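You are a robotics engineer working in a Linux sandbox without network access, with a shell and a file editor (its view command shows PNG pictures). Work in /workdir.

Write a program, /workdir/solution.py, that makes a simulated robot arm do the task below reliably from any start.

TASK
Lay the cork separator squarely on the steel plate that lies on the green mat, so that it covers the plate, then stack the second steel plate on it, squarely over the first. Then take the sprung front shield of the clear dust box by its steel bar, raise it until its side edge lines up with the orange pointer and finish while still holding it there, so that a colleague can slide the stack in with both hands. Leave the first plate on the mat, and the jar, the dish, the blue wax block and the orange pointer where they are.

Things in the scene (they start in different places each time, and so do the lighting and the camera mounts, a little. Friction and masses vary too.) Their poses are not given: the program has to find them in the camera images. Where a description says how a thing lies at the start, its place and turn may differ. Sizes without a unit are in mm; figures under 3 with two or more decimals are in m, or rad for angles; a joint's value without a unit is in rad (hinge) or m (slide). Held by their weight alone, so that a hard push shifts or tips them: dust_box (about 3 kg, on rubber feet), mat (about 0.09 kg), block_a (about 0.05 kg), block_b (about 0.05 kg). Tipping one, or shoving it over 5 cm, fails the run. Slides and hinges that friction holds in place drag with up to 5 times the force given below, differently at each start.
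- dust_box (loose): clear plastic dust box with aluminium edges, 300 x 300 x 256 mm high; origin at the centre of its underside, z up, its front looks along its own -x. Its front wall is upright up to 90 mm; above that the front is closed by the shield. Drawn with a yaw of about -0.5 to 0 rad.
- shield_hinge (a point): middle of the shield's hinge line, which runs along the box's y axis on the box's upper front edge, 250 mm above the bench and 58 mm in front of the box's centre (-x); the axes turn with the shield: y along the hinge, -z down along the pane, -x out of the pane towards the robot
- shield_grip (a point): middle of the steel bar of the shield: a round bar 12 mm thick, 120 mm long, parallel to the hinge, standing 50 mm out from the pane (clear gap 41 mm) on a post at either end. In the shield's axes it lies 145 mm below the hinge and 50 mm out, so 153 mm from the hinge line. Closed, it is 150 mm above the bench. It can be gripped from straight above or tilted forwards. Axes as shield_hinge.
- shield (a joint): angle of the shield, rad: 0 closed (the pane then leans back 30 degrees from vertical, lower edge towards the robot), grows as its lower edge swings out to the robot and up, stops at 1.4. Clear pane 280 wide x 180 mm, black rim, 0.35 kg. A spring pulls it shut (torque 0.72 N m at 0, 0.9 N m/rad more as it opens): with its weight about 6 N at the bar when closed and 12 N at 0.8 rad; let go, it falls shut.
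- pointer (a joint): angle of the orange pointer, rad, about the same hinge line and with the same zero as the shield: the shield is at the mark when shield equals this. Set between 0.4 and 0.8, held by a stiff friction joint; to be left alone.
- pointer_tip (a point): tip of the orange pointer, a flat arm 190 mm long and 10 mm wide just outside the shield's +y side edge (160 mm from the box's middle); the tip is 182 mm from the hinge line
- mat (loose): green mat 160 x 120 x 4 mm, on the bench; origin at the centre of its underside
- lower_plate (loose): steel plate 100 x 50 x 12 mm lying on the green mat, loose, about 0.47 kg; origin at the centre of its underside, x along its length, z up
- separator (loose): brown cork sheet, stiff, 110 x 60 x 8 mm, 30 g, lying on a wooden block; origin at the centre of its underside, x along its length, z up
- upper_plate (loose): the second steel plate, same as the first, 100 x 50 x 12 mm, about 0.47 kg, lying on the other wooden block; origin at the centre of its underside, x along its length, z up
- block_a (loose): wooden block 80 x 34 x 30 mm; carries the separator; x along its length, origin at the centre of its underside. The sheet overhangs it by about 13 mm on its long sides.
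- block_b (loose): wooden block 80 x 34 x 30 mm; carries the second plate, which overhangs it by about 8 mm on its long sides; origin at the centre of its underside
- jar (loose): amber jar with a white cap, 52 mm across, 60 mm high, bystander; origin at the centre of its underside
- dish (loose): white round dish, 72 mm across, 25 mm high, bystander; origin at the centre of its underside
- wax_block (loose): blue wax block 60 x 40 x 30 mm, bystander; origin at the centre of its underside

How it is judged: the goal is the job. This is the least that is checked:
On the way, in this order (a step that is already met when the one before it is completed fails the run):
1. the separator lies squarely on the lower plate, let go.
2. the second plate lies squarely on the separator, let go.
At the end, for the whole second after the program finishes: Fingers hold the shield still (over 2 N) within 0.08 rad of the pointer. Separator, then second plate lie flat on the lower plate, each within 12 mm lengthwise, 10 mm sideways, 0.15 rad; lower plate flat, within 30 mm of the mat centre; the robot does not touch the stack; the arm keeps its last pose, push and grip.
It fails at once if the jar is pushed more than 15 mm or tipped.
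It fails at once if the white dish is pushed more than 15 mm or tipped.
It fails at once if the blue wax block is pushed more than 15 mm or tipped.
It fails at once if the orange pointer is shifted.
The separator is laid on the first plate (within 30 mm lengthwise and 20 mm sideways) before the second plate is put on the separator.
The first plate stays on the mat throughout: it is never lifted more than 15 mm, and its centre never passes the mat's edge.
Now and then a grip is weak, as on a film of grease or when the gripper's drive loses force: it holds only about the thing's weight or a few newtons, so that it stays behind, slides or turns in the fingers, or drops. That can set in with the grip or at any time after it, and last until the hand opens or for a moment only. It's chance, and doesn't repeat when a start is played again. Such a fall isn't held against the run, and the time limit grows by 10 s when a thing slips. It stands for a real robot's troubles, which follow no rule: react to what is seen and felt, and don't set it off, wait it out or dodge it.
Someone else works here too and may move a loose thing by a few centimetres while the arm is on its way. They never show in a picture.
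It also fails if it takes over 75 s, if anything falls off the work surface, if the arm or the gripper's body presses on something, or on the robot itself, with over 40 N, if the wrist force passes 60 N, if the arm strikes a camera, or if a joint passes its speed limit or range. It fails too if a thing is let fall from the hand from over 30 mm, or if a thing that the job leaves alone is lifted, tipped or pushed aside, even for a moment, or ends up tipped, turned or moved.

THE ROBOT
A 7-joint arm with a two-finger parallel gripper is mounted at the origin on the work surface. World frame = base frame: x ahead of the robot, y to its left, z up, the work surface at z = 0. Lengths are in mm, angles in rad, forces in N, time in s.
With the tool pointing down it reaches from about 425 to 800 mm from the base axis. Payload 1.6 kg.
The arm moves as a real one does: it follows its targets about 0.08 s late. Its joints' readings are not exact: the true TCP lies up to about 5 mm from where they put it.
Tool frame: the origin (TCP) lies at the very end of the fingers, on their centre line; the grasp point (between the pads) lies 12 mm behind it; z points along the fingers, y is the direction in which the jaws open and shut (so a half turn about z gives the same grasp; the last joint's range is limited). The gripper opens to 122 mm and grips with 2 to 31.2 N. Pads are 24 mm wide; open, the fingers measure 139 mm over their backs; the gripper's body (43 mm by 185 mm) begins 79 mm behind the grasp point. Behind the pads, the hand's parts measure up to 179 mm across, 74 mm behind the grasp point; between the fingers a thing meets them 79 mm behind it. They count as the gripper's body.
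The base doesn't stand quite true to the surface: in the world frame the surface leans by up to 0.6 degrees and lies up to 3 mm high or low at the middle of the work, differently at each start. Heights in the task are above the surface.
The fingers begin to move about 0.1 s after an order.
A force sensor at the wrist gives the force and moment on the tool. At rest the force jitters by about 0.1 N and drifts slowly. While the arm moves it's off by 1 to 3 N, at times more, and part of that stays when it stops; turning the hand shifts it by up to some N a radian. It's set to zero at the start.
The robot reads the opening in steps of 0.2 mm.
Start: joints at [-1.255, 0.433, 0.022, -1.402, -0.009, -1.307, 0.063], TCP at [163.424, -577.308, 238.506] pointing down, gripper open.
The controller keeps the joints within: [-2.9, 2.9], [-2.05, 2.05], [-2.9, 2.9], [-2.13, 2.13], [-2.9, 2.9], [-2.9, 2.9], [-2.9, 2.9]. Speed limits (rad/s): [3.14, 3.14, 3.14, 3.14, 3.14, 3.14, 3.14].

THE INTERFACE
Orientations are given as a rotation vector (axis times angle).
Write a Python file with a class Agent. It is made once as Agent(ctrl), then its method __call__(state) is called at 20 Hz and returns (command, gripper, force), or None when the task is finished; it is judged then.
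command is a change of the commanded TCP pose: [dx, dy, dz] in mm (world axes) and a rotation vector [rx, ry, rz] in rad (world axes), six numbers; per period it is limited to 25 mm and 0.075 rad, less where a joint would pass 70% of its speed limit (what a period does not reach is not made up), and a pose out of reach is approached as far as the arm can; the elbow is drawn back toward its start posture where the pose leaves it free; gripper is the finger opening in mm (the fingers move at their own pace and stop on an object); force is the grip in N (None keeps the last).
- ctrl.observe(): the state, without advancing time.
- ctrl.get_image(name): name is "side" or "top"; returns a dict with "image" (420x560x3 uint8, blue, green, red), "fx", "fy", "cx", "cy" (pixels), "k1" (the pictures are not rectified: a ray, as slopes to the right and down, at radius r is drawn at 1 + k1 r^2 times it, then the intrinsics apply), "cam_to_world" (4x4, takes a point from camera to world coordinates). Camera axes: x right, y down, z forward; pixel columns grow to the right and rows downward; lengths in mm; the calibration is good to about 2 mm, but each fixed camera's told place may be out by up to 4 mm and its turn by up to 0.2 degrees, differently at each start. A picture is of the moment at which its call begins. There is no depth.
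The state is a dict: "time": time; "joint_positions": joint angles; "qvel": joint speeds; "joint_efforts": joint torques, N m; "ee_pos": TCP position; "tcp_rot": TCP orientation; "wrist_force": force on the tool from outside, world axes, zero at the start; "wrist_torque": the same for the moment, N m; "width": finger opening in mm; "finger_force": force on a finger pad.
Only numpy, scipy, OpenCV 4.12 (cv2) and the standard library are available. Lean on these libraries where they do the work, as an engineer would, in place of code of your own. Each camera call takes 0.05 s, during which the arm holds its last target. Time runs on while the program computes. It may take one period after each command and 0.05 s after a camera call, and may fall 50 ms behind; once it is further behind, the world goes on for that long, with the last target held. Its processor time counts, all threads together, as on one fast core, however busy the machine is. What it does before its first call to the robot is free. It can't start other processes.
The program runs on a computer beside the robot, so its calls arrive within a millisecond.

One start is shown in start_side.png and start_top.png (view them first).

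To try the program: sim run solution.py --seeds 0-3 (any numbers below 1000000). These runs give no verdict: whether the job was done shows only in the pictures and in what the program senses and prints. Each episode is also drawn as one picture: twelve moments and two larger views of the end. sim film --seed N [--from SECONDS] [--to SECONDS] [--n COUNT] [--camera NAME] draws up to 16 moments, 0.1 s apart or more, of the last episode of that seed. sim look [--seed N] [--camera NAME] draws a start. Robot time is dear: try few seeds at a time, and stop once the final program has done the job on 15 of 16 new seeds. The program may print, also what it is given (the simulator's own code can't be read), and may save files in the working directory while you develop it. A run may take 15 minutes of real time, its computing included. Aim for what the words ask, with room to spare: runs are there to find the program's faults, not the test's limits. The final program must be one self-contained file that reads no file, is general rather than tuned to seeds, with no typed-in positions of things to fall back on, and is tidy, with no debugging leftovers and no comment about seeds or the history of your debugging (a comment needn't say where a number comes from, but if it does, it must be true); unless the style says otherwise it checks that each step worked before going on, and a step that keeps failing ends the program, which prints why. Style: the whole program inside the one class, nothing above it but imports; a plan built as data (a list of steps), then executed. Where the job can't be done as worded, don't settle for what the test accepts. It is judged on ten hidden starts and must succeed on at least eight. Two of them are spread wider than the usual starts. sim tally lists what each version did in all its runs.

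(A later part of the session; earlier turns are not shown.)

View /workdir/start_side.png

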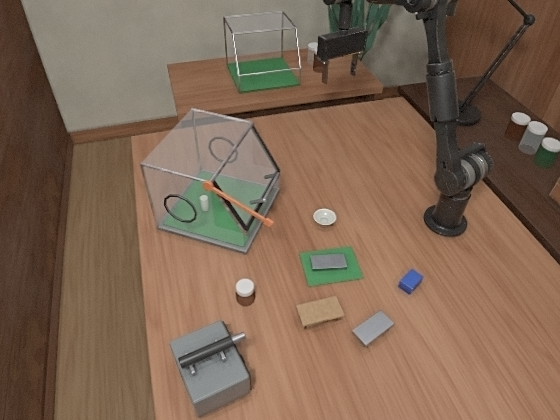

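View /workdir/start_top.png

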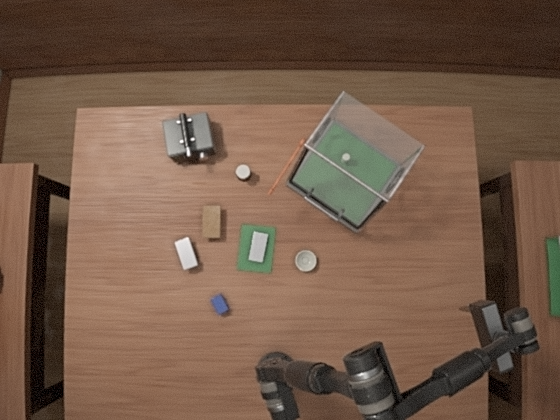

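```bash
cd /workdir; cat >> p_head.py <<'E'
    PERIOD = 0.05
    HOVER, HIGH = 85, 310
    FULL_GRIP = 31
    GOOD_FIT = 0.6
    ATTEMPTS = 4

    def __init__(self, ctrl):
        self.ctrl = ctrl
        self.state = None
        self.pos = self.rot = None  # where the TCP is meant to be
        self.opening, self.grip = 60, 10
        self.held = None  # name and width of what the fingers hold
        self.grasp = None  # shift along the held piece, lean of the hand, depth of the fingertips
        self.camera_shift = {"top": np.zeros(3), "side": np.zeros(3)}
        self.hand_shift = np.zeros(3)  # the TCP as the cameras see it, less what the joints say
        self.poses = {}
        self.lost = set()
        self.pointer = None
        # name, action, its arguments, and the step to go back to when it fails
        self.plan = [
            ("survey", self.survey, (), "survey"),
            ("pick separator", self.pick, ("separator", "lower_plate"), "pick separator"),
            ("lay separator", self.place, ("separator", "lower_plate"), "pick separator"),
            ("check separator", self.inspect, ("separator",), "pick separator"),
            ("pick plate", self.pick, ("upper_plate", "separator"), "check separator"),
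            ("lay plate", self.place, ("upper_plate", "separator"), "check separator"),
            ("check plate", self.inspect, ("upper_plate",), "check separator"),
            ("grip bar", self.grip_bar, (), "grip bar"),
            ("raise shield", self.raise_shield, (), "grip bar"),
        ]
        self.program = self.execute()

    def __call__(self, state):
        self.state = state
        return next(self.program, None)

    def execute(self):
        """Runs the plan; a failed step is cleared up and taken up again a few times."""
        self.pos, self.rot = np.array(self.state["ee_pos"], float), Rotation.from_rotvec(self.state["tcp_rot"])
        names = [step[0] for step in self.plan]
        failures = dict.fromkeys(names, 0)
        index = 0
        while index < len(self.plan):
            name, action, arguments, fallback = self.plan[index]
            try:
                yield from action(*arguments)
                index += 1
            except self.Failure as failure:
                failures[name] += 1
                print(f"{self.state['time']:.1f} s, {name}: {failure}")
                yield from self.clear_up()
                if failures[name] == self.ATTEMPTS:
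                    print(f"Giving up: '{name}' failed {self.ATTEMPTS} times.")
                    return
                index = names.index(fallback)
        print("The stack is built and the shield is held at the pointer.")

    def require(self, condition, complaint):
        if not condition:
            raise self.Failure(complaint)
E
cat > p_mot.py <<'E'

    # ------------------------------------------------------------------ motion

    def send(self, pos, rot, trim=0):
        """One period's command; `trim` moves the arm without changing where it is meant to be."""
        command = np.r_[pos - self.pos + trim, (rot * self.rot.inv()).as_rotvec()]
        self.pos, self.rot = np.array(pos), rot
        yield command, self.opening, self.grip
        if self.held and self.state["width"] < self.held[1] - 5:
            name, self.held = self.held[0], None
            raise self.Failure(f"the {name} slipped out of the fingers")

    def wait(self, seconds):
        for _ in range(round(seconds / self.PERIOD)):
            yield from self.send(self.pos, self.rot)

    def mean_force(self):
        readings = []
        for _ in range(3):
            yield from self.wait(self.PERIOD)
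            readings.append(self.state["wrist_force"])
        return np.mean(readings, axis=0)

    def ease(self, seconds):
        """Shares of the way, period by period, of a minimum-jerk move."""
        count = int(np.ceil(seconds / self.PERIOD))
        t = np.arange(1, count + 1) / count
        return t ** 3 * (10 - 15 * t + 6 * t ** 2)

    @staticmethod
    def between(start, goal, shares):
        """Tool poses from start to goal on a path that swings round the base."""
        ends = np.array([[np.hypot(*pos[:2]), np.arctan2(pos[1], pos[0]), pos[2]] for pos, _ in (start, goal)])
        radius, bearing, z = (ends[0] + np.outer(shares, ends[1] - ends[0])).T
        turns = Rotation.from_rotvec(np.outer(shares, (goal[1] * start[1].inv()).as_rotvec())) * start[1]
        return zip(np.c_[radius * np.cos(bearing), radius * np.sin(bearing), z], turns)

    def move(self, pos, rot=None, limit=25):
        """A smooth move that fails when the hand meets more than `limit` newtons."""
        rot = self.rot if rot is None else rot
        distance, angle = np.linalg.norm(pos - self.pos), (rot * self.rot.inv()).magnitude()
        seconds = max(distance / 230, np.sqrt(distance / (130 if self.held else 220)), angle / 0.7, 0.2)
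        before = np.array(self.state["wrist_force"])
        for pose in self.between((self.pos, self.rot), (pos, rot), self.ease(seconds)):
            yield from self.send(*pose)
            self.require(np.linalg.norm(self.state["wrist_force"] - before) < limit, "the hand ran into something")

    def settle(self, tolerance=1.2):
        """Lets the arm come to rest and trims away what it stays short of its target."""
        yield from self.wait(0.2)
        for _ in range(3):
            error = self.pos - self.state["ee_pos"]
            if np.linalg.norm(error) < tolerance:
                return
            for share in np.diff(self.ease(0.2), prepend=0):
                yield from self.send(self.pos, self.rot, share * np.clip(0.8 * error, -6, 6))
            yield from self.wait(0.15)

    def touch(self, direction, reach, force=3.0, speed=22):
        """Creeps on until the wrist feels `force`; returns whether it did within `reach`."""
        before = yield from self.mean_force()
        start, lag = self.pos, self.pos - self.state["ee_pos"]
        for travel in np.append(np.arange(0, reach, speed * self.PERIOD)[1:], [reach] * 3):
            yield from self.send(start + travel * direction, self.rot)
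            if (before - self.state["wrist_force"]) @ direction > force:
                overshoot = (self.pos - lag - self.state["ee_pos"]) @ direction
                yield from self.send(self.pos - overshoot * direction, self.rot)
                return True
        return False

    def fingers(self, opening, grip=None):
        """Opens or shuts the fingers and waits until they stand still."""
        self.opening, self.grip = opening, grip or self.grip
        yield from self.wait(0.2)
        for _ in range(30):
            width = self.state["width"]
            yield from self.wait(self.PERIOD)
            if abs(self.state["width"] - width) < 0.3:
                return

    def clearance(self, poses):
        """The least distance of the hand, at these tool poses, from the dust box and pointer."""
        box = self.poses["box"]
        pointer = self.on_shield(box, self.pointer, np.linspace([0, 160, 10], [0, 160, -190], 21))
        bar = self.on_shield(box, 0, self.BAR + np.linspace([0, -60, 0], [0, 60, 0], 7))
        profile = np.vstack([np.linspace(a, b, 8) for a, b in (
            ((-150, 0, 10), (-150, 0, 90)), ((-150, 0, 90), self.HINGE), (self.HINGE, (150, 0, 250)))])
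        shell = box[:3] + self.turn(box).apply(np.vstack([profile + [0, y, 0] for y in range(-150, 151, 30)]))
        points = np.vstack([pointer, bar, shell]) - self.hand_shift
        centres, halves = np.array(self.HAND + [((0, 0, -43), (55 if self.held else 12, 55, 43))]).transpose(1, 0, 2)
        least = np.inf
        for pos, rot in poses:
            outside = np.abs(rot.inv().apply(points - pos)[:, None] - centres) - halves
            least = min(least, np.linalg.norm(np.maximum(outside, 0), axis=-1).min())
        return least

    def travel(self, pos, rot):
        """Goes to a tool pose by the simplest route that keeps clear of the box and pointer."""
        start, goal = (self.pos, self.rot), (pos, rot)
        aside = self.turn(self.poses["box"]).apply([-30, 70, 0])

        def off(pose):
            return pose[0] + aside, pose[1]

        def up(pose):
            return np.r_[pose[0][:2], self.HIGH], pose[1]

        def gap(route):
            legs = zip([start] + route, route + [goal])
            return min(self.clearance(self.between(a, b, np.linspace(0, 1, 20))) for a, b in legs)

        routes = [[], [off(goal)], [off(start)], [up(goal)], [up(start)], [up(start), up(goal)],
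                  [off(start), up(off(start))], [off(start), up(off(start)), up(goal)],
                  [up(start), up(off(goal)), off(goal)]]
        wanted = min(40, self.clearance([start, goal]) - 3)
        route = next((route for route in routes if gap(route) >= wanted), None)
        for pose in (max(routes, key=gap) if route is None else route) + [goal]:
            yield from self.move(*pose)

    def clear_up(self):
        """After a failure: sets down what is still held, lets go and backs off."""
        try:
            if self.held and self.held[0] == "bar":
                yield from self.swing_shield(0.0)
            elif self.held:
                yield from self.touch(np.array([0, 0, -1.0]), self.pos[2], 4, 40)
        except self.Failure as failure:
            print(f"While clearing up: {failure}")
        self.held = None
        yield from self.fingers(max(self.state["width"] + 20, 30))
        rise = self.rot.apply([0, 0, -50]) if self.pos[2] > self.HOVER else np.array([0, 0, self.HOVER - self.pos[2]])
        yield from self.move(self.pos + rise, limit=np.inf)

    # ---------------------------------------------------------------- stacking

    def survey(self):
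        """Finds everything, and shifts the two cameras so that they agree about the mat."""
        yield from self.wait(self.PERIOD)
        views = self.look()
        patches = self.green_patches(views[0])
        self.require(len(patches) >= 2, "cannot see both the mat and the dust box")
        middle = min(patches, key=lambda patch: abs(patch[1] - np.prod(self.SHAPES["mat"][:2])))[0]
        (top, score, _), (side, _, _) = (self.find([view], "mat", middle, 4, 40, 1) for view in views)
        self.require(score > 0.3, "cannot find the mat")
        for view, pose in zip(views, (top, side)):
            shift = np.clip((top[:3] + side[:3]) / 2 - pose[:3], -8, 8)
            view["origin"] += shift
            self.camera_shift[view["name"]] += shift
        self.poses["mat"] = (top[:3] + side[:3]) / 2
        for name, base, radius in (("lower_plate", 4, 55), ("separator", self.BLOCK_HEIGHT, 520),
                                   ("upper_plate", self.BLOCK_HEIGHT, 520)):
            pose, score, _ = self.find(views, name, self.poses["mat"], base + self.SHAPES[name][2], radius, 4)
            self.require(score > self.GOOD_FIT, f"cannot find the {name}")
            self.poses[name] = pose
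            self.hide(views, self.solid(name))
        self.measure_box(views)

    def solid(self, name):
        length, width, thickness, _ = self.SHAPES[name]
        pose = self.poses[name]
        return pose[:3] + self.turn(pose).apply(self.corners((0, 0, -thickness / 2), np.array([length, width, thickness]) / 2))

    def facing(self, pose, yaw):
        """The pose, or the same after a half turn, whichever heads nearer to `yaw`."""
        sign = np.sign(np.cos(pose[3] - yaw))
        return np.r_[pose[:3], yaw + self.half_turn(pose[3] - yaw), sign * pose[4:]]

    def tool_pose(self, pose, grasp):
        """Where the joints must put the tool to have this grasp of a piece at this pose."""
        shift, lean, depth = grasp
        turn = self.turn(pose)
        pos = pose[:3] + turn.apply([shift, 0, 12 * abs(np.sin(lean)) - depth]) - self.hand_shift
        return pos, turn * Rotation.from_euler("YX", [lean, np.pi])

    def hover_pose(self, pose, grasp, height=HOVER):
        pos, rot = self.tool_pose(self.flat_pose(pose, pose[2], pose[3]), grasp)
        return np.r_[pos[:2], height], rot

    def goal(self, name):
        """The pose that a piece has in the finished stack."""
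        lower = self.facing(self.poses["lower_plate"], np.arctan2(*self.poses["lower_plate"][1::-1]) / 2)
        rise = self.SHAPES["separator"][2] + (self.SHAPES[name][2] if name == "upper_plate" else 0)
        return self.flat_pose(lower, lower[2] + rise, lower[3])

    def choose_grasp(self, ends):
        """Shift and lean of the most central, upright grasp that keeps clear of the pointer."""
        def gap(option):
            return self.clearance(self.hover_pose(pose, (*option, 0), height)
                                  for pose in ends for height in np.linspace(pose[2] - 8, self.HOVER, 4))

        options = [(0, 0)] + [(sign * shift, sign * lean) for shift, lean in
                              ((8, 0.08), (10, 0.16), (12, 0.24), (14, 0.32), (16, 0.4)) for sign in (-1, 1)]
        return next((option for option in options if gap(option) > 28), None) or max(options, key=gap)

    def still_there(self, name, hidden=()):
        """Whether a thing is seen where it was last; if so its pose is brought up to date."""
        known = self.poses[name]
        views = self.look(hidden)
        pose, score, _ = self.refine(views, name, known)
        error = np.abs(self.offset(pose, known))
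        return score > self.GOOD_FIT and (error < [3, 3, 0.06]).all()

    def step_back(self):
        """Takes the hand up to where the side camera sees all that lies under it."""
        yield from self.travel(np.r_[self.pos[:2], 220], self.rot)
        yield from self.wait(0.1)

    def locate(self, name):
        """Searches the bench, with the arm out of the way, for a piece that may lie anyhow."""
        bearing = np.arctan2(self.poses["mat"][1], self.poses["mat"][0]) - 0.7
        yield from self.travel(np.array([440 * np.cos(bearing), 440 * np.sin(bearing), self.HIGH]),
                               Rotation.from_euler("ZX", [0, np.pi]))
        views = self.look()
        centre = (self.poses[name][:3] + self.poses["mat"]) / 2
        radius = np.linalg.norm(self.poses[name][:2] - centre[:2]) + 150
        fits = [self.refine(views, name, start, (0, 1, 2, 3)) for z in (12, 26, 40)
                for start in self.candidates(views, name, centre, z, radius, 3, self.ALL_YAWS)]
        level, score, _ = max(fits, key=lambda fit: fit[1] * np.sqrt(fit[2]))
        tilted, tilted_score, _ = self.refine(views, name, level, range(6))
        self.require(tilted_score > 0.5, f"cannot find the {name}")
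        is_tilted = tilted_score > 1.1 * score and np.abs(tilted[4:]).max() > 0.1
        self.poses[name] = tilted if is_tilted else level
        self.lost.discard(name)

    def pick(self, name, support):
        """Feels for the top of a piece, grips it across its width and lifts it."""
        _, width, thickness, _ = self.SHAPES[name]
        self.opening = 24
        for _ in range(self.ATTEMPTS):
            if name in self.lost:
                yield from self.locate(name)
            goal = self.goal(name)
            pose = self.facing(self.poses[name], goal[3])
            shift, lean = self.choose_grasp([pose, goal])
            yield from self.travel(*self.hover_pose(pose, (shift, lean, 0)))
            if self.still_there(name):
                break
            print(f"{self.state['time']:.1f} s: the {name} is not where it was")
            self.lost.add(name)
        self.require(name not in self.lost, f"cannot get a steady sight of the {name}")
        self.lost.add(name)
        down = self.turn(pose).apply([0, 0, -1.0])
        yield from self.move(*self.tool_pose(pose, (shift, lean, -13)), limit=8)
        yield from self.settle(2)
        self.require((yield from self.touch(down, 26)), f"felt no {name}")
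        pose[2] += (self.state["ee_pos"] - self.tool_pose(pose, (shift, lean, 0))[0])[2]
        self.hand_shift[2] -= pose[2] - self.poses[name][2]
        pose[2] = self.poses[name][2]
        yield from self.move(*self.tool_pose(pose, (shift, lean, -4)))
        yield from self.fingers(width + 28)
        self.require(self.still_there(name), f"the {name} has moved")
        depth = thickness - 2.2
        blocked = yield from self.touch(down, 4 + depth, 4, 30)
        if not blocked:
            yield from self.settle(0.8)
        depth = (self.state["ee_pos"] - self.tool_pose(pose, (shift, lean, 0))[0]) @ down
        self.require(depth > 3.5, f"the fingers do not get down beside the {name}")
        yield from self.fingers(0, self.FULL_GRIP)
        self.require(abs(self.state["width"] - width) < 4, f"the fingers did not shut on the {name}")
        self.held, self.grasp = (name, width), np.array([shift, lean, depth])
        yield from self.move(*self.hover_pose(pose, self.grasp))

    def follow(self, support):
        """Finds the support again after it was moved; the lower plate goes with the separator."""
        known = self.poses[support]
        pose, score, _ = self.find(self.look([self.held_solid()]), support, known, known[2], 90)
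        self.require(score > self.GOOD_FIT, f"cannot find the {support}")
        self.poses[support] = pose
        self.poses["lower_plate"][[0, 1, 3]] = pose[[0, 1, 3]]

    def held_solid(self):
        length, width, thickness, _ = self.SHAPES[self.held[0]]
        shift, lean, depth = self.grasp
        turn = self.rot * Rotation.from_euler("YX", [lean, np.pi]).inv()
        corners = self.corners((-shift, 0, depth - thickness / 2), np.array([length, width, thickness]) / 2)
        return self.state["ee_pos"] + self.hand_shift + turn.apply(corners)

    def place(self, name, support):
        """Sets the held piece down by touch, squares it up by eye and lets go."""
        down = np.array([0, 0, -1.0])
        yield from self.travel(*self.hover_pose(self.goal(name), self.grasp))
        yield from self.wait(0.1)
        if not self.still_there(support, [self.held_solid()]):
            print(f"{self.state['time']:.1f} s: the {support} is not where it was")
            yield from self.move(self.pos + [0, 0, 40])
            self.follow(support)
            yield from self.travel(*self.hover_pose(self.goal(name), self.grasp))
        goal = self.goal(name)
        pos, rot = self.tool_pose(goal, self.grasp)
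        yield from self.move(pos - 9 * down, rot, limit=8)
        for corrections_left in (2, 1, 0):
            yield from self.settle(1.5)
            self.require((yield from self.touch(down, 22)), f"the {name} found nothing to rest on")
            seen, score, _ = self.find(self.look(), name, goal, goal[2], 24, yaw=goal[3])
            along, across, _ = self.offset(seen, goal)
            if score < self.GOOD_FIT or np.hypot(along, across) < 2.5 or not corrections_left:
                break
            self.grasp[0] -= along
            self.hand_shift += self.turn(goal).apply([0, np.clip(across, -12, 12), 0])
            yield from self.move(self.pos - 4 * down)
            yield from self.move(np.r_[self.tool_pose(goal, self.grasp)[0][:2], self.pos[2]])
        self.held, self.poses[name] = None, goal
        self.lost.discard(name)
        yield from self.fingers(self.SHAPES[name][1] + 22)
        yield from self.move(*self.hover_pose(goal, self.grasp))

    def inspect(self, name):
        """Checks that a piece lies squarely in the stack."""
        yield from self.step_back()
        goal = self.goal(name)
        pose, score, _ = self.find(self.look(), name, goal, goal[2], 30)
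        error = self.offset(pose, goal)
        if score < self.GOOD_FIT or (np.abs(error) > [7, 6, 0.09]).any():
            self.lost.add(name)
            raise self.Failure(f"the {name} does not lie squarely")
        self.poses[name] = pose

    # ------------------------------------------------------------------ shield

    def measure_box(self, views):
        """Finds the box, and the pointer's angle in the side picture."""
        box, score = self.find_box(views)
        self.require(score > 1, "cannot find the dust box")
        self.side_box, _ = self.fit_box(views[1:], box, 2)
        angle, contrast = self.fit_pointer(views[1], self.side_box)
        self.require(contrast > 10, "cannot find the pointer")
        self.poses["box"], self.pointer = box, angle

    def bar_pose(self, angle, back_off=0):
        """The tool pose that holds the bar of the shield at this angle, turning with it."""
        box = self.poses["box"]
        rot = self.turn(box) * Rotation.from_euler("YZX", [angle - self.BAR_TILT, np.pi / 2, np.pi])
        return self.on_shield(box, angle, self.BAR) - self.hand_shift + rot.apply([0, 0, 15 - back_off]), rot

    def give_way(self, axis, rest_force, threshold):
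        """Lets the hand yield along an axis to the force beyond a threshold."""
        force = (self.state["wrist_force"] - rest_force) @ axis
        self.hand_shift -= axis * np.clip(0.08 * (force - np.clip(force, -threshold, threshold)), -1, 1)

    def grip_bar(self):
        """Comes at the bar from above, looks again, and shuts the fingers round it gently."""
        self.opening = 44
        for _ in range(self.ATTEMPTS):
            yield from self.travel(*self.bar_pose(0, 90))
            known = self.poses["box"]
            box, score = self.fit_box(self.look(), known, 2)
            if score > 1 and (np.abs(self.offset(box, known)) < [5, 5, 0.04]).all():
                break
            print(f"{self.state['time']:.1f} s: the dust box is not where it was")
            yield from self.stand_aside(1.0)
            self.measure_box(self.look())
        yield from self.move(*self.bar_pose(0, 30), limit=8)
        yield from self.settle(2)
        blocked = yield from self.touch(self.rot.apply([0, 0, 1.0]), 30, 4, 40)
        self.require(not blocked, "the fingers do not get round the bar")
        yield from self.settle(2)
        self.rest_force = yield from self.mean_force()
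        self.grip = 8
        for opening in np.r_[np.linspace(44, 0, 14), np.zeros(6)]:
            self.opening = opening
            self.give_way(self.rot.apply([0, 1.0, 0]), self.rest_force, 1)
            yield from self.send(*self.bar_pose(0))
        yield from self.fingers(0, self.FULL_GRIP)
        self.require(abs(self.state["width"] - 12) < 3, "the fingers did not shut on the bar")
        self.held, self.shield = ("bar", 12), 0.0

    def swing_shield(self, angle):
        """Takes the bar round the hinge, yielding to any pull along the radius."""
        start, box = self.shield, self.poses["box"]
        for share in self.ease(0.4 + 3 * abs(angle - start)):
            self.shield = start + share * (angle - start)
            hinge, bar = self.on_shield(box, self.shield, [np.zeros(3), self.BAR])
            self.give_way((bar - hinge) / np.linalg.norm(bar - hinge), self.rest_force, 4)
            yield from self.send(*self.bar_pose(self.shield))
            self.require(np.linalg.norm(self.state["wrist_force"] - self.rest_force) < 35, "the shield is stuck")

    def raise_shield(self):
        """Raises the shield until it is seen twice running to stand at the pointer."""
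        yield from self.swing_shield(self.pointer)
        previous = np.inf
        for _ in range(8):
            yield from self.wait(0.4)
            angle, contrast = self.fit_shield(self.look()[1], self.side_box)
            self.require(contrast > 0.15, "cannot see the shield")
            self.require(self.shield - angle < 0.12, "the bar slides in the fingers")
            if abs(angle - self.pointer) > 0.02:
                yield from self.swing_shield(self.shield + self.pointer - angle)
            elif abs(angle - previous) < 0.012:
                return
            previous = angle
        raise self.Failure("the shield does not stay at the pointer")
E
python3 - <<'E'
s=open('p_vis.py').read()
s=s.replace('''            clear = np.ones(green.shape, np.uint8)
            for solid in solids:
                cv2.fillConvexPoly(clear, cv2.convexHull(np.rint(self.project(view, solid)).astype(np.int32)), 0)
            view["clear"] = cv2.erode(clear, np.ones((5, 5), np.uint8)).astype(np.float32)
            views.append(view)
        return views
''','''            view["clear"] = np.ones_like(green)
            views.append(view)
        for solid in self.robot_solids() + list(hidden):
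            self.hide(views, solid)
        return views

    def hide(self, views, solid):
        """Masks out a convex solid, given by its corners, with a small margin."""
        for view in views:
            hull = cv2.convexHull(np.rint(self.project(view, solid)).astype(np.int32))
            cv2.fillConvexPoly(view["clear"], hull, 0)
            cv2.polylines(view["clear"], [hull], True, 0, 2)
''').replace("        solids = self.robot_solids() + list(hidden)\n","")
open('p_vis.py','w').write(s)
s=open('p_mot.py').read()
s=s.replace('''    def locate(self, name):
        """Searches the bench, with the arm out of the way, for a piece that may lie anyhow."""
        bearing = np.arctan2(self.poses["mat"][1], self.poses["mat"][0]) - 0.7
        yield from self.travel(np.array([440 * np.cos(bearing), 440 * np.sin(bearing), self.HIGH]),
                               Rotation.from_euler("ZX", [0, np.pi]))
''','''    def stand_aside(self, name, swing):
        """Takes the arm high and near the base, swung by this angle from the way to a thing."""
        bearing = np.arctan2(self.poses[name][1], self.poses[name][0]) + swing
        yield from self.travel(np.array([400 * np.cos(bearing), 400 * np.sin(bearing), self.HIGH]),
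                               Rotation.from_euler("ZX", [0, np.pi]))

    def locate(self, name):
        """Searches the bench, with the arm out of the way, for a piece that may lie anyhow."""
        yield from self.stand_aside("mat", -0.45)
''').replace("self.stand_aside(1.0)",'self.stand_aside("box", 0.6)')
open('p_mot.py','w').write(s)
s=open('p_head.py').read().replace("    FULL_GRIP","    BAR_TILT = 0.3\n    FULL_GRIP")
open('p_head.py','w').write(s)
E
cat p_head.py p_vis.py p_box.py p_mot.py > solution.py
cat > devtail.py <<'E'


import pickle, os, time
np.set_printoptions(precision=2, suppress=True, linewidth=200)
Base = Agent
class Agent(Base):
    def __init__(s, ctrl):
        s.L=[]; s.I=[]; s.depth=0
        class C:
            def get_image(_, n):
                d=ctrl.get_image(n); s.I.append((s.state,n,d)); return d
        super().__init__(C())
        def wrap(n,f):
            def g(*a):
                print('%.1f >> %s'%(s.state['time'],n), 'hs',s.hand_shift); s.step=n
                yield from f(*a)
            return g
        s.plan=[(n,wrap(n,f),*r) for n,f,*r in s.plan]
    def __call__(s, st):
        o=super().__call__(st); s.L.append((st,s.pos,s.step,s.opening))
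        if o is None or len(s.L)%100==0:
            tag='%d_%d'%tuple(s.poses.get('mat0',s.poses['mat'])[:2]) if not hasattr(s,'tag') else s.tag; s.tag=tag
            if o is None or st['time']>68:
                pickle.dump((s.L,s.I,s.poses,s.camera_shift,s.hand_shift),open(f'/workdir/logs/{tag}.pkl','wb')); print('log',tag)
        return o
    def refine(s,v,name,start,*a):
        r=super().refine(v,name,start,*a)
        if not s.depth: print('     %.1f refine'%s.state['time'],name,r[0],'d',s.offset(r[0],start),'score %.2f seen %.2f'%r[1:])
        return r
    def find(s,v,name,c,*a,**k):
        s.depth+=1; r=super().find(v,name,c,*a,**k); s.depth-=1
        if name!='mat': print('     %.1f find'%s.state['time'],name,r[0][:4],'d',s.offset(r[0],c) if len(c)==6 else '','score %.2f seen %.2f'%r[1:])
        return r
    def fit_shield(s,*a):
        r=super().fit_shield(*a); print('     shield %.3f c %.2f ptr %.3f cmd %.3f'%(*r,s.pointer,s.shield),'F',s.state['wrist_force']-s.rest_force,s.hand_shift); return r
    def fit_box(s,*a):
        r=super().fit_box(*a)
        if s.step!='survey': print('     box',r[0][:4],round(r[1],2),s.poses['box'][:4])
        return r
    def choose_grasp(s,*a):
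        r=super().choose_grasp(*a)
        if r!=(0,0): print('     grasp',r)
        return r
E
mkdir -p logs; cat > dev.sh <<'E'
cd /workdir; cat solution.py devtail.py > dev.py; sim run dev.py --seeds $1
E
time sh dev.sh 1
```

```text
seed 1: ran (58.62 s, 1.72 s of it while the program computed)
  peaks (forces smoothed over 0.04 s; joint_speed as a share of its limit): {'wrist_N': 10.88, 'joint_speed': 0.73}
  printed:
    0.0 >> survey hs [0. 0. 0.]
         0.1 find lower_plate [429.4  182.89  16.     0.15] d  score 1.17 seen 1.00
         0.1 find separator [533.03 308.36  38.     0.04] d  score 1.41 seen 1.00
         0.1 find upper_plate [643.29 227.48  42.     0.32] d  score 1.17 seen 1.00
    0.1 >> pick separator hs [0. 0. 0.]
         6.4 refine separator [533.31 308.69  38.     0.05   0.     0.  ] d [0.29 0.32 0.01] score 1.40 seen 0.95
         9.2 refine separator [530.38 314.9   38.     0.05   0.     0.  ] d [-2.36  6.65  0.01] score 1.38 seen 0.85
    9.2 s, pick separator: the separator has moved
    10.1 >> pick separator hs [ 0.   0.  -3.2]
         12.0 refine separator [534.52 305.3   15.78   0.06   0.     0.  ] d [0.96 0.94 0.06] score 0.77 seen 1.00
         12.0 refine separator [531.8  317.36  17.73   0.04   0.     0.  ] d [-1.77 -1.99  0.04] score 0.70 seen 1.00
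         12.0 refine separator [524.83 304.66  15.86   0.06   0.     0.  ] d [ 3.6   2.95 -0.05] score 0.90 seen 1.00
         12.0 refine separator [530.18 314.87  36.95   0.05   0.     0.  ] d [ 2.76  1.24 -0.05] score 1.43 seen 1.00
         12.0 refine separator [530.25 314.81  37.01   0.05   0.     0.  ] d [-8.8   5.41 -0.05] score 1.43 seen 1.00
         12.0 refine separator [545.87 319.12  20.44   0.04   0.     0.  ] d [-2.69 -0.23  0.04] score 0.62 seen 1.00
         12.0 refine separator [530.12 314.64  36.53   0.05   0.     0.  ] d [-0.44 -1.71  0.05] score 1.43 seen 1.00
         12.0 refine separator [540.71 315.61  37.95   0.05   0.     0.  ] d [-4.86 -0.74  0.05] score 0.88 seen 1.00
         12.0 refine separator [520.32 314.33  37.07   0.05   0.     0.  ] d [ 1.85  0.79 -0.05] score 0.84 seen 1.00
         12.0 refine separator [530.15 314.77  36.72   0.05   0.01  -0.02] d [-0.09 -0.03 -0.  ] score 1.44 seen 1.00
         14.4 refine separator [530.25 315.16  37.01   0.05   0.     0.  ] d [ 0.02  0.34 -0.  ] score 1.44 seen 0.95
         16.9 refine separator [529.89 315.54  37.01   0.06   0.     0.  ] d [-0.31  0.75  0.01] score 1.37 seen 0.90
    19.9 >> lay separator hs [ 0.    0.   -4.17]
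         21.1 refine lower_plate [428.57 182.89  16.     0.15   0.     0.  ] d [-0.83  0.12  0.01] score 1.38 seen 0.56
         23.2 find separator [429.23 187.31  24.     0.15] d [ 0.47  4.4  -0.  ] score 1.06 seen 0.70
         24.9 find separator [431.82 183.66  24.     0.15] d [ 2.5   0.41 -0.  ] score 1.09 seen 0.70
         26.2 find separator [428.02 182.69  24.     0.15] d [-1.39  0.   -0.  ] score 1.08 seen 0.70
    27.3 >> check separator hs [-0.7   4.76 -4.17]
         28.2 find separator [427.47 182.59  24.     0.15] d [-1.96 -0.02  0.  ] score 1.17 seen 1.00
    28.2 >> pick plate hs [-0.7   4.76 -4.17]
         29.4 refine upper_plate [643.08 227.11  42.     0.33   0.     0.  ] d [-0.32 -0.28  0.01] score 1.15 seen 0.89
         31.9 refine upper_plate [637.33 240.08  42.     0.3    0.     0.  ] d [-1.65 13.84 -0.02] score 0.89 seen 0.83
    31.9 s, pick plate: the upper_plate has moved
    32.9 >> check separator hs [-0.7   4.76 -2.82]
         33.8 find separator [427.4  182.35  24.     0.14] d [-2.06 -0.24 -0.  ] score 1.22 seen 1.00
    33.8 >> pick plate hs [-0.7   4.76 -2.82]
         35.5 refine upper_plate [638.39 236.21  40.06   0.31   0.     0.  ] d [ 7.03  6.44 -0.01] score 1.17 seen 1.00
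         35.5 refine upper_plate [638.15 236.11  39.93   0.3    0.     0.  ] d [-6.49  4.42 -0.01] score 1.17 seen 1.00
         35.5 refine upper_plate [764.61 275.13  20.35  -1.36   0.     0.  ] d [-3.37 -3.2  -0.11] score 0.42 seen 1.00
         35.5 refine upper_plate [638.59 236.35  39.9    0.31   0.     0.  ] d [-0.29  2.66 -0.  ] score 1.17 seen 1.00
         35.5 refine upper_plate [653.67 239.93  36.68   0.34   0.     0.  ] d [2.82 2.26 0.02] score 0.41 seen 1.00
         35.5 refine upper_plate [638.32 236.03  40.     0.31   0.     0.  ] d [11.46  2.8   0.1 ] score 1.17 seen 1.00
         35.5 refine upper_plate [638.57 236.08  39.73   0.31   0.     0.  ] d [-1.32 -0.44 -0.01] score 1.17 seen 1.00
         35.5 refine upper_plate [638.47 235.91  39.75   0.3    0.     0.  ] d [-13.71   1.73  -0.12] score 1.17 seen 1.00
         35.5 refine upper_plate [638.38 235.92  39.1    0.3    0.     0.  ] d [11.5   2.68  0.09] score 1.17 seen 1.00
         35.5 refine upper_plate [638.66 235.93  39.32   0.32  -0.03   0.03] d [ 0.04 -0.17  0.01] score 1.17 seen 1.00
         37.8 refine upper_plate [638.07 236.06  39.73   0.3    0.     0.  ] d [-0.48  0.14 -0.01] score 1.14 seen 0.94
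         40.2 refine upper_plate [638.39 235.37  39.73   0.32   0.     0.  ] d [-0.38 -0.62  0.01] score 1.03 seen 0.83
    43.3 >> lay plate hs [-0.7   4.76 -5.03]
         44.7 refine separator [427.64 182.74  24.     0.15   0.     0.  ] d [0.3  0.35 0.01] score 1.41 seen 0.55
         46.4 find upper_plate [429.85 183.17  36.     0.15] d [ 0.49  0.21 -0.  ] score 0.98 seen 0.67
    47.5 >> check plate hs [-0.7   4.76 -5.03]
         48.4 find upper_plate [430.33 183.54  36.     0.15] d [1.01 0.51 0.  ] score 1.10 seen 1.00
    48.4 >> grip bar hs [-0.7   4.76 -5.03]
         box [ 661.73 -328.22    0.     -0.28] 2.03 [ 662.41 -328.56    0.     -0.28]
    54.2 >> raise shield hs [-2.77  5.35 -5.7 ]
         shield 0.540 c 0.83 ptr 0.550 cmd 0.550 F [ 5.71 -2.62 -9.28] [-5.12  6.02 -6.31]
         shield 0.540 c 0.83 ptr 0.550 cmd 0.550 F [ 4.99 -1.95 -9.21] [-5.12  6.02 -6.31]
    The stack is built and the shield is held at the pointer.
    log 438_168
seed 1 drawn, picture: /workdir/pics/film_26_1.png
1 run

real	0m40.406s
user	0m0.020s
sys	0m0.008s
```

View /workdir/pics/film_26_1.png

```bash
cd /workdir; cat > tr.py <<'E'
import pickle,sys,numpy as np
np.set_printoptions(precision=1,suppress=True,linewidth=200)
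L=pickle.load(open(f'logs/{sys.argv[1]}.pkl','rb'))[0]
for st,p,step,o in L[::int(sys.argv[4]) if len(sys.argv)>4 else 1]:
    if float(sys.argv[2])<=st['time']<=float(sys.argv[3]): print('%.2f'%st['time'],st['ee_pos'],st['ee_pos']-p,'F',st['wrist_force'],'M %.2f %.2f %.2f'%tuple(st['wrist_torque']),'w %.1f/%d ff %.1f'%(st['width'],o,st['finger_force']))
E
python3 tr.py 438_168 6.3 9.4; python3 tr.py 438_168 16.8 24.2 2
```

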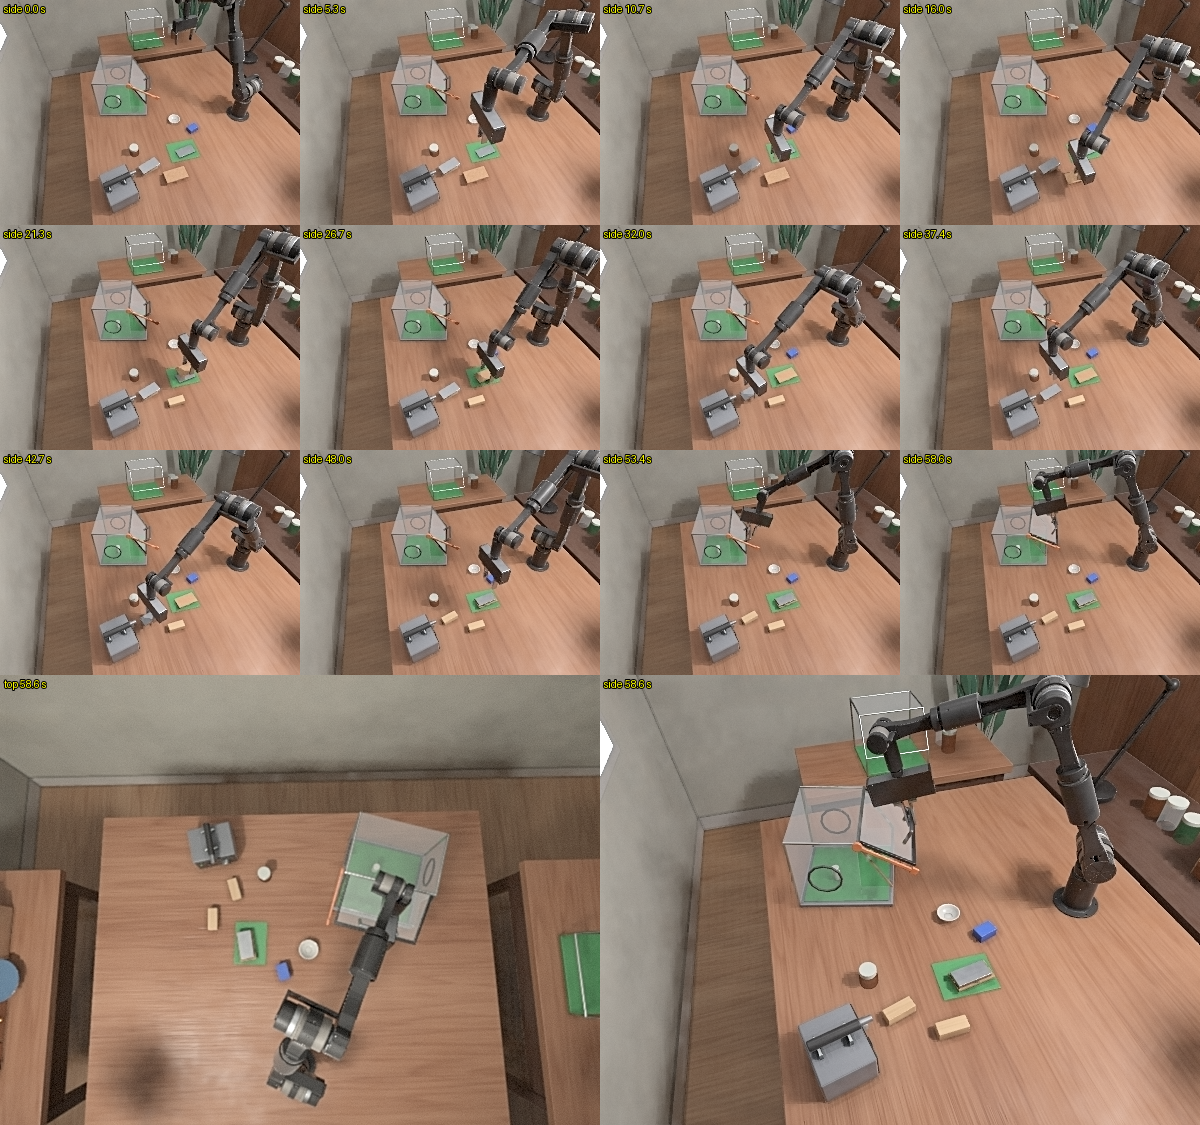

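```text
6.31 [532.5 308.1  92.5] [-0.5 -0.3  7.5] F [ 1.6  5.7 -0.8] M 0.03 -0.00 0.11 w 24.0/24 ff 0.0
6.36 [532.5 308.8  90.2] [-0.5  0.4  5.7] F [ 1.6  5.9 -0.7] M 0.02 -0.03 0.10 w 24.0/24 ff 0.0
6.51 [533.1 307.7  89.4] [ 0.  -0.6  8. ] F [1.8 5.8 0.1] M 0.04 0.01 0.10 w 24.0/24 ff 0.0
6.56 [533.1 306.8  89. ] [ 0.1 -1.5 13.4] F [1.6 5.9 0.4] M 0.03 0.01 0.10 w 24.0/24 ff 0.0
6.61 [533.3 306.4  87.4] [ 0.3 -2.  19.4] F [1.2 5.8 0.7] M 0.03 -0.02 0.11 w 24.0/24 ff 0.0
6.66 [533.6 306.6  82.7] [ 0.6 -1.8 22.4] F [1.2 5.6 0.8] M 0.03 -0.02 0.11 w 24.0/24 ff 0.0
6.71 [533.4 306.7  75.4] [ 0.4 -1.7 20.9] F [0.6 5.  1.3] M 0.05 0.01 0.10 w 24.0/24 ff 0.0
6.76 [532.7 306.5  67.2] [-0.4 -1.8 15.6] F [1.6 5.8 0.2] M 0.05 0.00 0.10 w 24.0/24 ff 0.0
6.81 [531.8 306.2  60. ] [-1.2 -2.2  9. ] F [ 1.3  6.3 -1.4] M 0.04 -0.00 0.10 w 24.0/24 ff 0.0
6.86 [531.3 305.8  55.4] [-1.7 -2.5  4.4] F [ 1.5  6.4 -1. ] M 0.04 0.00 0.11 w 24.0/24 ff 0.0
6.91 [531.3 305.6  53.8] [-1.7 -2.7  2.8] F [ 1.2  5.7 -0.6] M 0.01 -0.00 0.11 w 24.0/24 ff 0.0
6.96 [531.8 305.7  53.9] [-1.2 -2.7  2.9] F [1.3 6.2 0.3] M 0.05 -0.02 0.09 w 24.0/24 ff 0.0
7.01 [532.  305.8  53.9] [-1.  -2.5  2.9] F [1.7 5.7 0.3] M 0.03 -0.03 0.11 w 24.0/24 ff 0.0
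7.06 [531.8 305.8  53.7] [-1.2 -2.6  2.7] F [ 1.6  5.9 -0.1] M 0.03 -0.00 0.10 w 24.0/24 ff 0.0
7.11 [531.7 305.6  53.9] [-1.4 -2.7  2.9] F [1.4 6.  0.3] M 0.02 -0.01 0.10 w 24.0/24 ff 0.0
7.16 [531.5 305.5  53.6] [-1.5 -2.9  2.6] F [1.4 6.1 0.1] M 0.02 0.01 0.11 w 24.0/24 ff 0.0
7.21 [530.9 305.3  52.6] [-2.1 -3.   1.6] F [ 1.2  5.5 -0.1] M 0.02 -0.00 0.10 w 24.0/24 ff 0.0
7.26 [530.3 305.5  51.4] [-2.7 -2.9  0.4] F [ 1.2  5.6 -0.3] M 0.04 0.00 0.10 w 24.0/24 ff 0.0
7.31 [530.5 306.3  50.9] [-2.5 -2.1 -0.1] F [1.1 5.9 0.1] M 0.05 0.00 0.10 w 24.0/24 ff 0.0
7.36 [531.3 307.   51.2] [-1.7 -1.3  0.2] F [0.9 5.8 0.3] M 0.05 -0.00 0.10 w 24.0/24 ff 0.0
7.41 [532.1 307.5  51.5] [-0.9 -0.9  0.5] F [1.3 5.6 0.3] M 0.05 -0.01 0.10 w 24.0/24 ff 0.0
7.46 [532.8 307.7  51.7] [-0.2 -0.6  0.7] F [1.4 5.8 0.3] M 0.04 0.01 0.10 w 24.0/24 ff 0.0
7.51 [533.1 307.8  51.9] [ 0.  -0.6  0.9] F [1.1 5.7 0.2] M 0.05 -0.01 0.11 w 24.0/24 ff 0.0
7.56 [533.2 307.9  52. ] [ 0.1 -0.5  2.1] F [1.2 5.8 0. ] M 0.04 0.00 0.10 w 24.0/24 ff 0.0
7.61 [533.3 307.9  52. ] [ 0.2 -0.4  3.2] F [1.2 6.  0.2] M 0.04 0.00 0.10 w 24.0/24 ff 0.0
7.66 [533.4 307.9  51.6] [ 0.3 -0.4  3.9] F [0.9 5.7 0.5] M 0.04 -0.02 0.11 w 24.0/24 ff 0.0
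7.71 [533.4 308.   50.5] [ 0.3 -0.4  3.9] F [1.5 5.9 0.2] M 0.03 0.00 0.10 w 24.0/24 ff 0.0
7.76 [533.5 308.   49.4] [ 0.4 -0.3  3.9] F [1.5 5.4 0.4] M 0.02 0.00 0.10 w 24.0/24 ff 0.0
7.81 [533.7 308.2  48.5] [ 0.7 -0.2  4.1] F [1.5 6.  0.3] M 0.03 0.00 0.10 w 24.0/24 ff 0.0
7.86 [533.9 308.3  47.5] [ 0.8 -0.1  4.2] F [ 1.4  5.8 -0. ] M 0.04 0.01 0.10 w 24.0/24 ff 0.0
7.91 [534.1 308.4  46.5] [1.  0.  4.3] F [1.4 5.7 0.1] M 0.04 -0.00 0.09 w 24.0/24 ff 0.0
7.96 [534.3 308.5  45.5] [1.2 0.2 4.4] F [1.6 5.7 0.1] M 0.03 -0.00 0.10 w 24.0/24 ff 0.0
8.01 [534.5 308.7  44.6] [1.4 0.3 4.6] F [1.3 5.9 0.3] M 0.04 0.01 0.09 w 24.0/24 ff 0.0
8.06 [534.7 308.8  43.6] [1.6 0.4 4.7] F [1.  6.3 0.3] M 0.03 0.02 0.10 w 24.0/24 ff 0.0
8.11 [534.9 308.9  42.6] [1.8 0.6 4.8] F [1.4 5.9 0.2] M 0.05 -0.00 0.10 w 24.0/24 ff 0.0
8.16 [535.1 309.   41.7] [2.  0.7 5. ] F [1.8 6.1 0. ] M 0.04 0.00 0.10 w 24.0/24 ff 0.0
8.21 [535.1 309.1  41.4] [2.1 0.7 5.8] F [1.3 6.2 2.5] M 0.09 0.06 0.11 w 24.0/24 ff 1.0
8.26 [535.1 309.2  41.2] [2.1 0.8 1. ] F [0.2 5.7 7.2] M 0.04 0.24 0.12 w 24.0/24 ff 3.6
8.31 [535.1 309.1  41.2] [2.1 0.8 0.4] F [0.1 5.7 7.9] M 0.04 0.27 0.08 w 24.0/24 ff 3.8
8.36 [535.1 309.1  41.2] [ 2.   0.7 -1.5] F [1.4 6.  6.8] M 0.13 0.06 0.11 w 24.0/24 ff 3.3
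8.41 [535.1 309.1  41.2] [ 2.   0.7 -3.5] F [1.2 6.2 6.6] M 0.12 0.03 0.10 w 24.0/24 ff 3.2
8.46 [535.1 309.1  41.2] [ 2.   0.7 -4. ] F [1.8 6.3 5.8] M 0.17 -0.08 0.09 w 24.0/24 ff 2.8
8.51 [535.  309.1  41.3] [ 1.9  0.7 -3.9] F [2.8 6.7 4.1] M 0.19 -0.20 0.09 w 24.0/88 ff 1.9
8.56 [533.8 308.2  41.3] [ 0.7 -0.1 -3.9] F [1.8 6.2 3.6] M 0.12 -0.13 0.10 w 24.0/88 ff 1.8
8.61 [533.2 307.8  41.3] [ 0.2 -0.6 -3.9] F [2.2 6.4 3.6] M 0.18 -0.14 0.09 w 24.0/88 ff 1.7
8.66 [532.8 306.7  41.4] [-0.2 -1.7 -3.8] F [1.9 5.2 2.6] M -0.08 -0.11 0.10 w 28.3/88 ff 1.3
8.71 [531.9 305.   41.5] [-1.1 -3.3 -3.7] F [1.6 5.3 1.9] M -0.06 -0.06 0.09 w 36.1/88 ff 1.1
8.76 [531.3 303.2  41.6] [-1.8 -5.1 -3.6] F [1.5 5.4 0.9] M -0.04 -0.00 0.11 w 45.2/88 ff 0.4
8.81 [531.7 302.3  41.6] [-1.3 -6.1 -3.6] F [1.4 5.7 0.2] M 0.01 0.01 0.11 w 54.9/88 ff 0.1
8.86 [532.7 301.7  42. ] [-0.3 -6.7 -3.2] F [1.3 5.5 0. ] M 0.03 -0.02 0.09 w 64.6/88 ff 0.0
8.91 [533.  301.9  42.7] [-0.  -6.5 -2.5] F [ 1.1  5.3 -0.4] M -0.00 -0.00 0.08 w 74.3/88 ff 0.0
8.96 [532.9 303.6  43.5] [-0.2 -4.7 -1.7] F [ 1.1  6.  -0.2] M 0.04 -0.00 0.12 w 82.8/88 ff 0.0
9.01 [532.7 305.5  44.2] [-0.3 -2.9 -1. ] F [ 1.4  5.7 -0.4] M 0.05 -0.01 0.09 w 86.2/88 ff 0.0
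9.06 [532.4 307.1  44.9] [-0.6 -1.2 -0.3] F [ 1.8  5.8 -0.1] M 0.05 0.01 0.10 w 87.3/88 ff 0.0
9.11 [531.9 308.6  45.3] [-1.1  0.3  0.1] F [1.4 5.4 0.1] M 0.04 0.01 0.10 w 87.8/88 ff 0.0
9.16 [531.3 310.1  45.7] [-1.7  1.7  0.5] F [1.5 5.7 0.4] M 0.04 -0.01 0.10 w 87.9/107 ff 0.0
9.31 [531.1 311.6  46.2] [-1.9  3.3  1. ] F [ 1.4  6.5 -0.2] M 0.06 0.01 0.11 w 87.9/107 ff 0.0
9.36 [531.8 310.3  46.4] [-1.2  2.   1.2] F [1.3 5.6 0.1] M 0.03 0.01 0.12 w 87.9/107 ff 0.0
16.82 [528.5 317.3  44.3] [-1.8  2.5 -0.9] F [ 1.2  6.  -0.1] M 0.03 -0.01 0.12 w 87.8/88 ff 0.0
17.02 [529.1 316.7  45.9] [-1.1  1.9  0.8] F [1.4 5.8 0.1] M 0.03 0.01 0.10 w 87.9/88 ff 0.0
17.12 [529.8 315.6  46.2] [-0.4  0.8  2.6] F [ 1.5  5.8 -0. ] M 0.04 -0.01 0.11 w 87.9/88 ff 0.0
17.22 [529.8 315.7  46.3] [-0.4  0.9  5.6] F [1.2 6.  0. ] M 0.03 0.01 0.12 w 87.9/88 ff 0.0
17.32 [530.5 316.2  46.3] [0.3 1.4 8.7] F [ 1.5  5.8 -0.1] M 0.02 0.02 0.11 w 87.9/88 ff 0.0
17.42 [531.9 317.2  46.1] [ 1.7  2.4 10.7] F [1.3 5.9 0.3] M 0.03 0.01 0.10 w 87.9/88 ff 0.0
17.52 [532.3 317.9  42.9] [2.1 3.1 7.6] F [ 1.8  5.9 -0.2] M 0.07 -0.01 0.12 w 87.9/88 ff 0.0
17.62 [531.4 316.7  40.5] [1.2 1.9 5.1] F [ 1.2  6.2 -0.1] M 0.03 0.01 0.10 w 87.9/88 ff 0.0
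17.72 [531.2 315.2  39. ] [1.  0.3 3.6] F [ 1.6  6.2 -0.2] M 0.03 0.00 0.11 w 87.9/88 ff 0.0
17.82 [531.  314.7  37.9] [ 0.7 -0.2  2.5] F [ 1.3  6.1 -0.1] M 0.05 0.01 0.11 w 87.9/88 ff 0.0
17.92 [530.8 314.3  36.5] [ 0.6 -0.5  1.1] F [1.8 6.2 0.2] M 0.03 -0.00 0.11 w 87.9/88 ff 0.0
18.02 [530.2 313.5  34.5] [-0.1 -1.3 -0.9] F [ 1.2  5.9 -0.1] M 0.05 0.00 0.10 w 87.9/88 ff 0.0
18.12 [530.3 313.3  34.2] [ 0.  -1.5 -1.1] F [1.7 5.8 0.1] M 0.06 -0.01 0.11 w 87.9/88 ff 0.0
18.22 [530.3 313.1  34.2] [ 0.1 -1.7 -1.2] F [1.5 5.8 0.3] M 0.06 -0.00 0.10 w 87.9/88 ff 0.0
18.32 [530.2 313.   34.3] [-0.  -1.8 -1.1] F [1.5 5.8 0.1] M 0.02 -0.01 0.10 w 87.9/88 ff 0.0
18.42 [529.4 313.7  34.2] [-0.8 -1.1 -1.1] F [1.2 5.9 0.1] M 0.05 -0.00 0.09 w 87.9/88 ff 0.0
18.52 [529.1 314.   34.2] [-1.2 -0.8 -1.1] F [1.3 5.9 0.2] M 0.05 -0.01 0.10 w 87.9/88 ff 0.0
18.62 [528.6 314.1  34.4] [-1.7 -0.7 -1. ] F [ 1.3  5.9 -0.1] M 0.02 0.02 0.10 w 87.9/88 ff 0.0
18.72 [529.6 315.3  35.2] [-0.6  0.5 -0.2] F [1.6 5.7 0.1] M 0.04 0.00 0.12 w 87.9/88 ff 0.0
18.82 [530.2 316.   35.6] [-0.   1.2  0.2] F [ 1.4  5.8 -0.1] M 0.05 0.00 0.11 w 87.9/0 ff 0.0
18.92 [530.4 316.1  35.8] [0.1 1.3 0.4] F [ 1.4  5.6 -0. ] M 0.05 0.01 0.12 w 87.9/0 ff 0.0
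19.02 [530.5 316.2  35.9] [0.2 1.4 0.5] F [ 1.5  5.7 -0.1] M 0.03 -0.00 0.10 w 75.8/0 ff 0.0
19.12 [530.4 316.1  36. ] [0.2 1.3 0.6] F [ 1.3  5.7 -0.3] M 0.05 -0.01 0.10 w 59.1/0 ff 31.1
19.22 [530.4 316.1  36. ] [0.2 1.3 0.4] F [ 1.5  5.5 -0.1] M 0.03 0.00 0.12 w 58.7/0 ff 31.0
19.32 [530.4 316.2  36. ] [ 0.2  1.3 -3.6] F [ 1.8  5.7 -0.4] M 0.03 0.00 0.12 w 58.7/0 ff 31.0
19.42 [529.7 315.8  36.7] [ -0.5   1.  -13.1] F [ 1.5  5.8 -0.5] M 0.06 -0.01 0.10 w 58.7/0 ff 31.0
19.52 [528.8 315.3  41.6] [ -1.5   0.5 -22.2] F [ 1.3  6.  -1.4] M 0.04 0.01 0.11 w 58.7/0 ff 31.0
19.62 [529.6 315.6  56.6] [ -0.7   0.8 -19.8] F [ 0.9  5.9 -0.2] M 0.03 -0.00 0.10 w 58.7/0 ff 31.0
19.72 [531.  316.5  72.6] [  0.8   1.7 -11. ] F [1.  5.9 0.4] M 0.06 0.01 0.11 w 58.7/0 ff 31.0
19.82 [531.4 316.7  82.8] [ 1.2  1.9 -2.2] F [1.7 5.7 0.4] M 0.04 -0.01 0.09 w 58.7/0 ff 31.0
19.92 [531.  316.5  85.6] [1.3 2.6 0.6] F [1.5 5.9 0.1] M 0.03 0.01 0.12 w 58.7/0 ff 31.0
20.02 [530.6 316.3  85.8] [3.8 7.3 0.8] F [ 1.3  5.9 -0.7] M 0.03 0.00 0.11 w 58.7/0 ff 31.0
20.12 [530.2 315.7  87.3] [10.2 17.7  2.3] F [1.6 7.  0.5] M 0.09 -0.03 0.11 w 58.7/0 ff 31.0
20.22 [522.3 305.9  86.6] [13.1 24.4  1.6] F [ 1.1  7.2 -0.2] M 0.07 -0.00 0.10 w 58.7/0 ff 31.0
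20.32 [512.8 289.8  86.8] [17.6 28.6  1.8] F [ 1.5  6.1 -0.5] M 0.06 -0.02 0.12 w 58.7/0 ff 31.0
20.42 [499.7 269.8  87.2] [20.7 30.2  2.2] F [ 1.9  6.7 -0.8] M 0.05 -0.01 0.09 w 58.7/0 ff 31.0
20.52 [484.3 247.9  87.7] [21.6 28.4  2.7] F [1.5 6.3 0.4] M 0.02 0.00 0.12 w 58.7/0 ff 31.0
20.62 [467.5 226.5  88.1] [19.3 23.5  3.1] F [ 0.7  5.4 -0.9] M 0.03 0.00 0.11 w 58.7/0 ff 31.0
20.72 [451.9 207.6  88.3] [14.4 16.2  3.3] F [ 1.2  5.6 -0.1] M 0.02 0.03 0.10 w 58.7/0 ff 31.0
20.82 [441.3 193.4  88.6] [9.8 8.4 3.6] F [ 0.7  5.6 -0.5] M 0.01 0.03 0.13 w 58.7/0 ff 31.0
20.92 [435.2 184.5  88.4] [5.7 1.5 3.4] F [ 0.7  5.1 -0.4] M -0.01 0.01 0.12 w 58.7/0 ff 31.0
21.02 [431.6 183.6  87.5] [2.2 0.7 2.5] F [ 1.2  6.  -0.1] M 0.01 0.02 0.12 w 58.7/0 ff 31.0
21.12 [430.7 184.2  86.9] [1.3 1.3 2.1] F [ 1.2  6.2 -0.4] M 0.03 0.01 0.11 w 58.7/0 ff 31.0
21.32 [430.3 184.8  86.7] [0.9 1.9 6.2] F [ 1.1  6.1 -0. ] M 0.03 -0.00 0.10 w 58.7/0 ff 31.0
21.42 [431.  185.1  85.1] [ 1.5  2.2 15.7] F [1.3 6.3 1.1] M 0.02 -0.00 0.10 w 58.7/0 ff 31.0
21.52 [430.7 185.7  75.1] [ 1.3  2.9 20.7] F [ 0.9  6.4 -0.1] M 0.05 -0.01 0.11 w 58.7/0 ff 31.0
21.62 [429.8 186.4  60.2] [ 0.4  3.5 19.3] F [ 0.5  6.2 -0.3] M 0.04 0.01 0.12 w 58.7/0 ff 31.0
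21.72 [429.5 185.9  45.9] [ 0.1  3.  12.7] F [1.2 6.  0.1] M 0.03 0.00 0.11 w 58.7/0 ff 31.0
21.82 [429.3 185.8  36.4] [-0.1  2.9  4.8] F [ 1.3  6.6 -0.3] M 0.04 -0.00 0.13 w 58.7/0 ff 31.0
21.92 [429.6 185.3  33.3] [0.2 2.4 1.7] F [ 0.8  6.2 -0.3] M 0.02 0.02 0.10 w 58.7/0 ff 31.0
22.02 [429.9 184.8  32.9] [0.5 1.9 1.4] F [ 0.9  6.3 -0.5] M 0.04 0.00 0.11 w 58.7/0 ff 31.0
22.12 [429.9 184.4  32.7] [0.5 1.5 1.1] F [ 1.2  6.4 -0.3] M 0.05 -0.01 0.12 w 58.7/0 ff 31.0
22.22 [430.2 184.   32.3] [0.8 1.1 0.8] F [1.3 6.4 0. ] M 0.04 -0.02 0.11 w 58.7/0 ff 31.0
22.32 [429.9 183.3  31.6] [ 0.5  0.5 -0. ] F [ 1.3  6.  -0.2] M 0.03 -0.01 0.11 w 58.7/0 ff 31.0
22.42 [429.4 182.8  31.4] [ 0.  -0.1 -0.2] F [ 1.1  6.3 -0.1] M 0.02 0.01 0.10 w 58.7/0 ff 31.0
22.52 [429.4 182.9  31.3] [ 0.   0.  -0.3] F [ 1.1  6.2 -0. ] M 0.04 0.00 0.11 w 58.7/0 ff 31.0
22.62 [429.4 182.9  31.2] [-0.   0.   1.8] F [1.2 6.4 0.2] M 0.04 0.02 0.10 w 58.7/0 ff 31.0
22.72 [430.  183.3  29.6] [0.6 0.4 2.4] F [ 1.2  6.2 -0.2] M 0.05 -0.02 0.13 w 58.7/0 ff 31.0
22.82 [429.7 183.2  27.3] [0.3 0.3 2.3] F [1.3 6.1 0. ] M 0.01 -0.01 0.10 w 58.7/0 ff 31.0
22.92 [429.6 183.1  25. ] [0.2 0.2 2.3] F [ 1.4  6.4 -0.1] M 0.04 0.00 0.10 w 58.7/0 ff 31.0
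23.02 [429.5 183.1  22.8] [0.1 0.2 2.3] F [ 1.2  6.6 -0.1] M 0.03 -0.01 0.10 w 58.7/0 ff 31.0
23.12 [429.7 183.2  22. ] [ 0.3  0.3 -0.3] F [-0.3  6.3  8.8] M -0.11 0.25 0.12 w 58.7/0 ff 31.0
23.32 [429.7 183.2  21.9] [ 0.3  0.3 -2.4] F [0.1 6.8 9.2] M 0.03 0.20 0.09 w 58.7/0 ff 31.0
23.42 [429.7 183.2  21.9] [ 0.3  0.3 -4.3] F [1.1 7.1 7.6] M 0.10 0.02 0.11 w 58.7/0 ff 31.0
23.52 [429.7 183.2  22. ] [ 0.2  2.5 -4.3] F [2.5 7.1 2.7] M 0.11 -0.18 0.12 w 58.7/0 ff 31.0
23.62 [428.  181.9  22.1] [-1.6  3.5 -4.2] F [1.1 6.4 0.3] M 0.06 -0.01 0.12 w 58.7/0 ff 31.0
23.72 [428.6 179.9  23.1] [-1.   1.4 -3.2] F [ 1.   5.9 -0.3] M 0.04 0.01 0.13 w 58.7/0 ff 31.0
23.82 [429.2 178.8  24.1] [-0.4  0.4 -2.1] F [ 1.2  6.  -0.1] M 0.04 -0.01 0.13 w 58.7/0 ff 31.0
23.92 [429.3 178.9  24.9] [-0.3  0.5 -1.3] F [ 1.2  6.2 -0.3] M 0.05 0.02 0.11 w 58.7/0 ff 31.0
24.02 [429.1 178.8  25.8] [-0.5  0.3 -0.5] F [ 1.2  6.6 -0.5] M 0.04 0.02 0.12 w 58.7/0 ff 31.0
24.12 [429.  178.3  26.8] [-0.6 -0.1  0.5] F [ 1.3  6.2 -0.4] M 0.06 -0.00 0.11 w 58.7/0 ff 31.0
```

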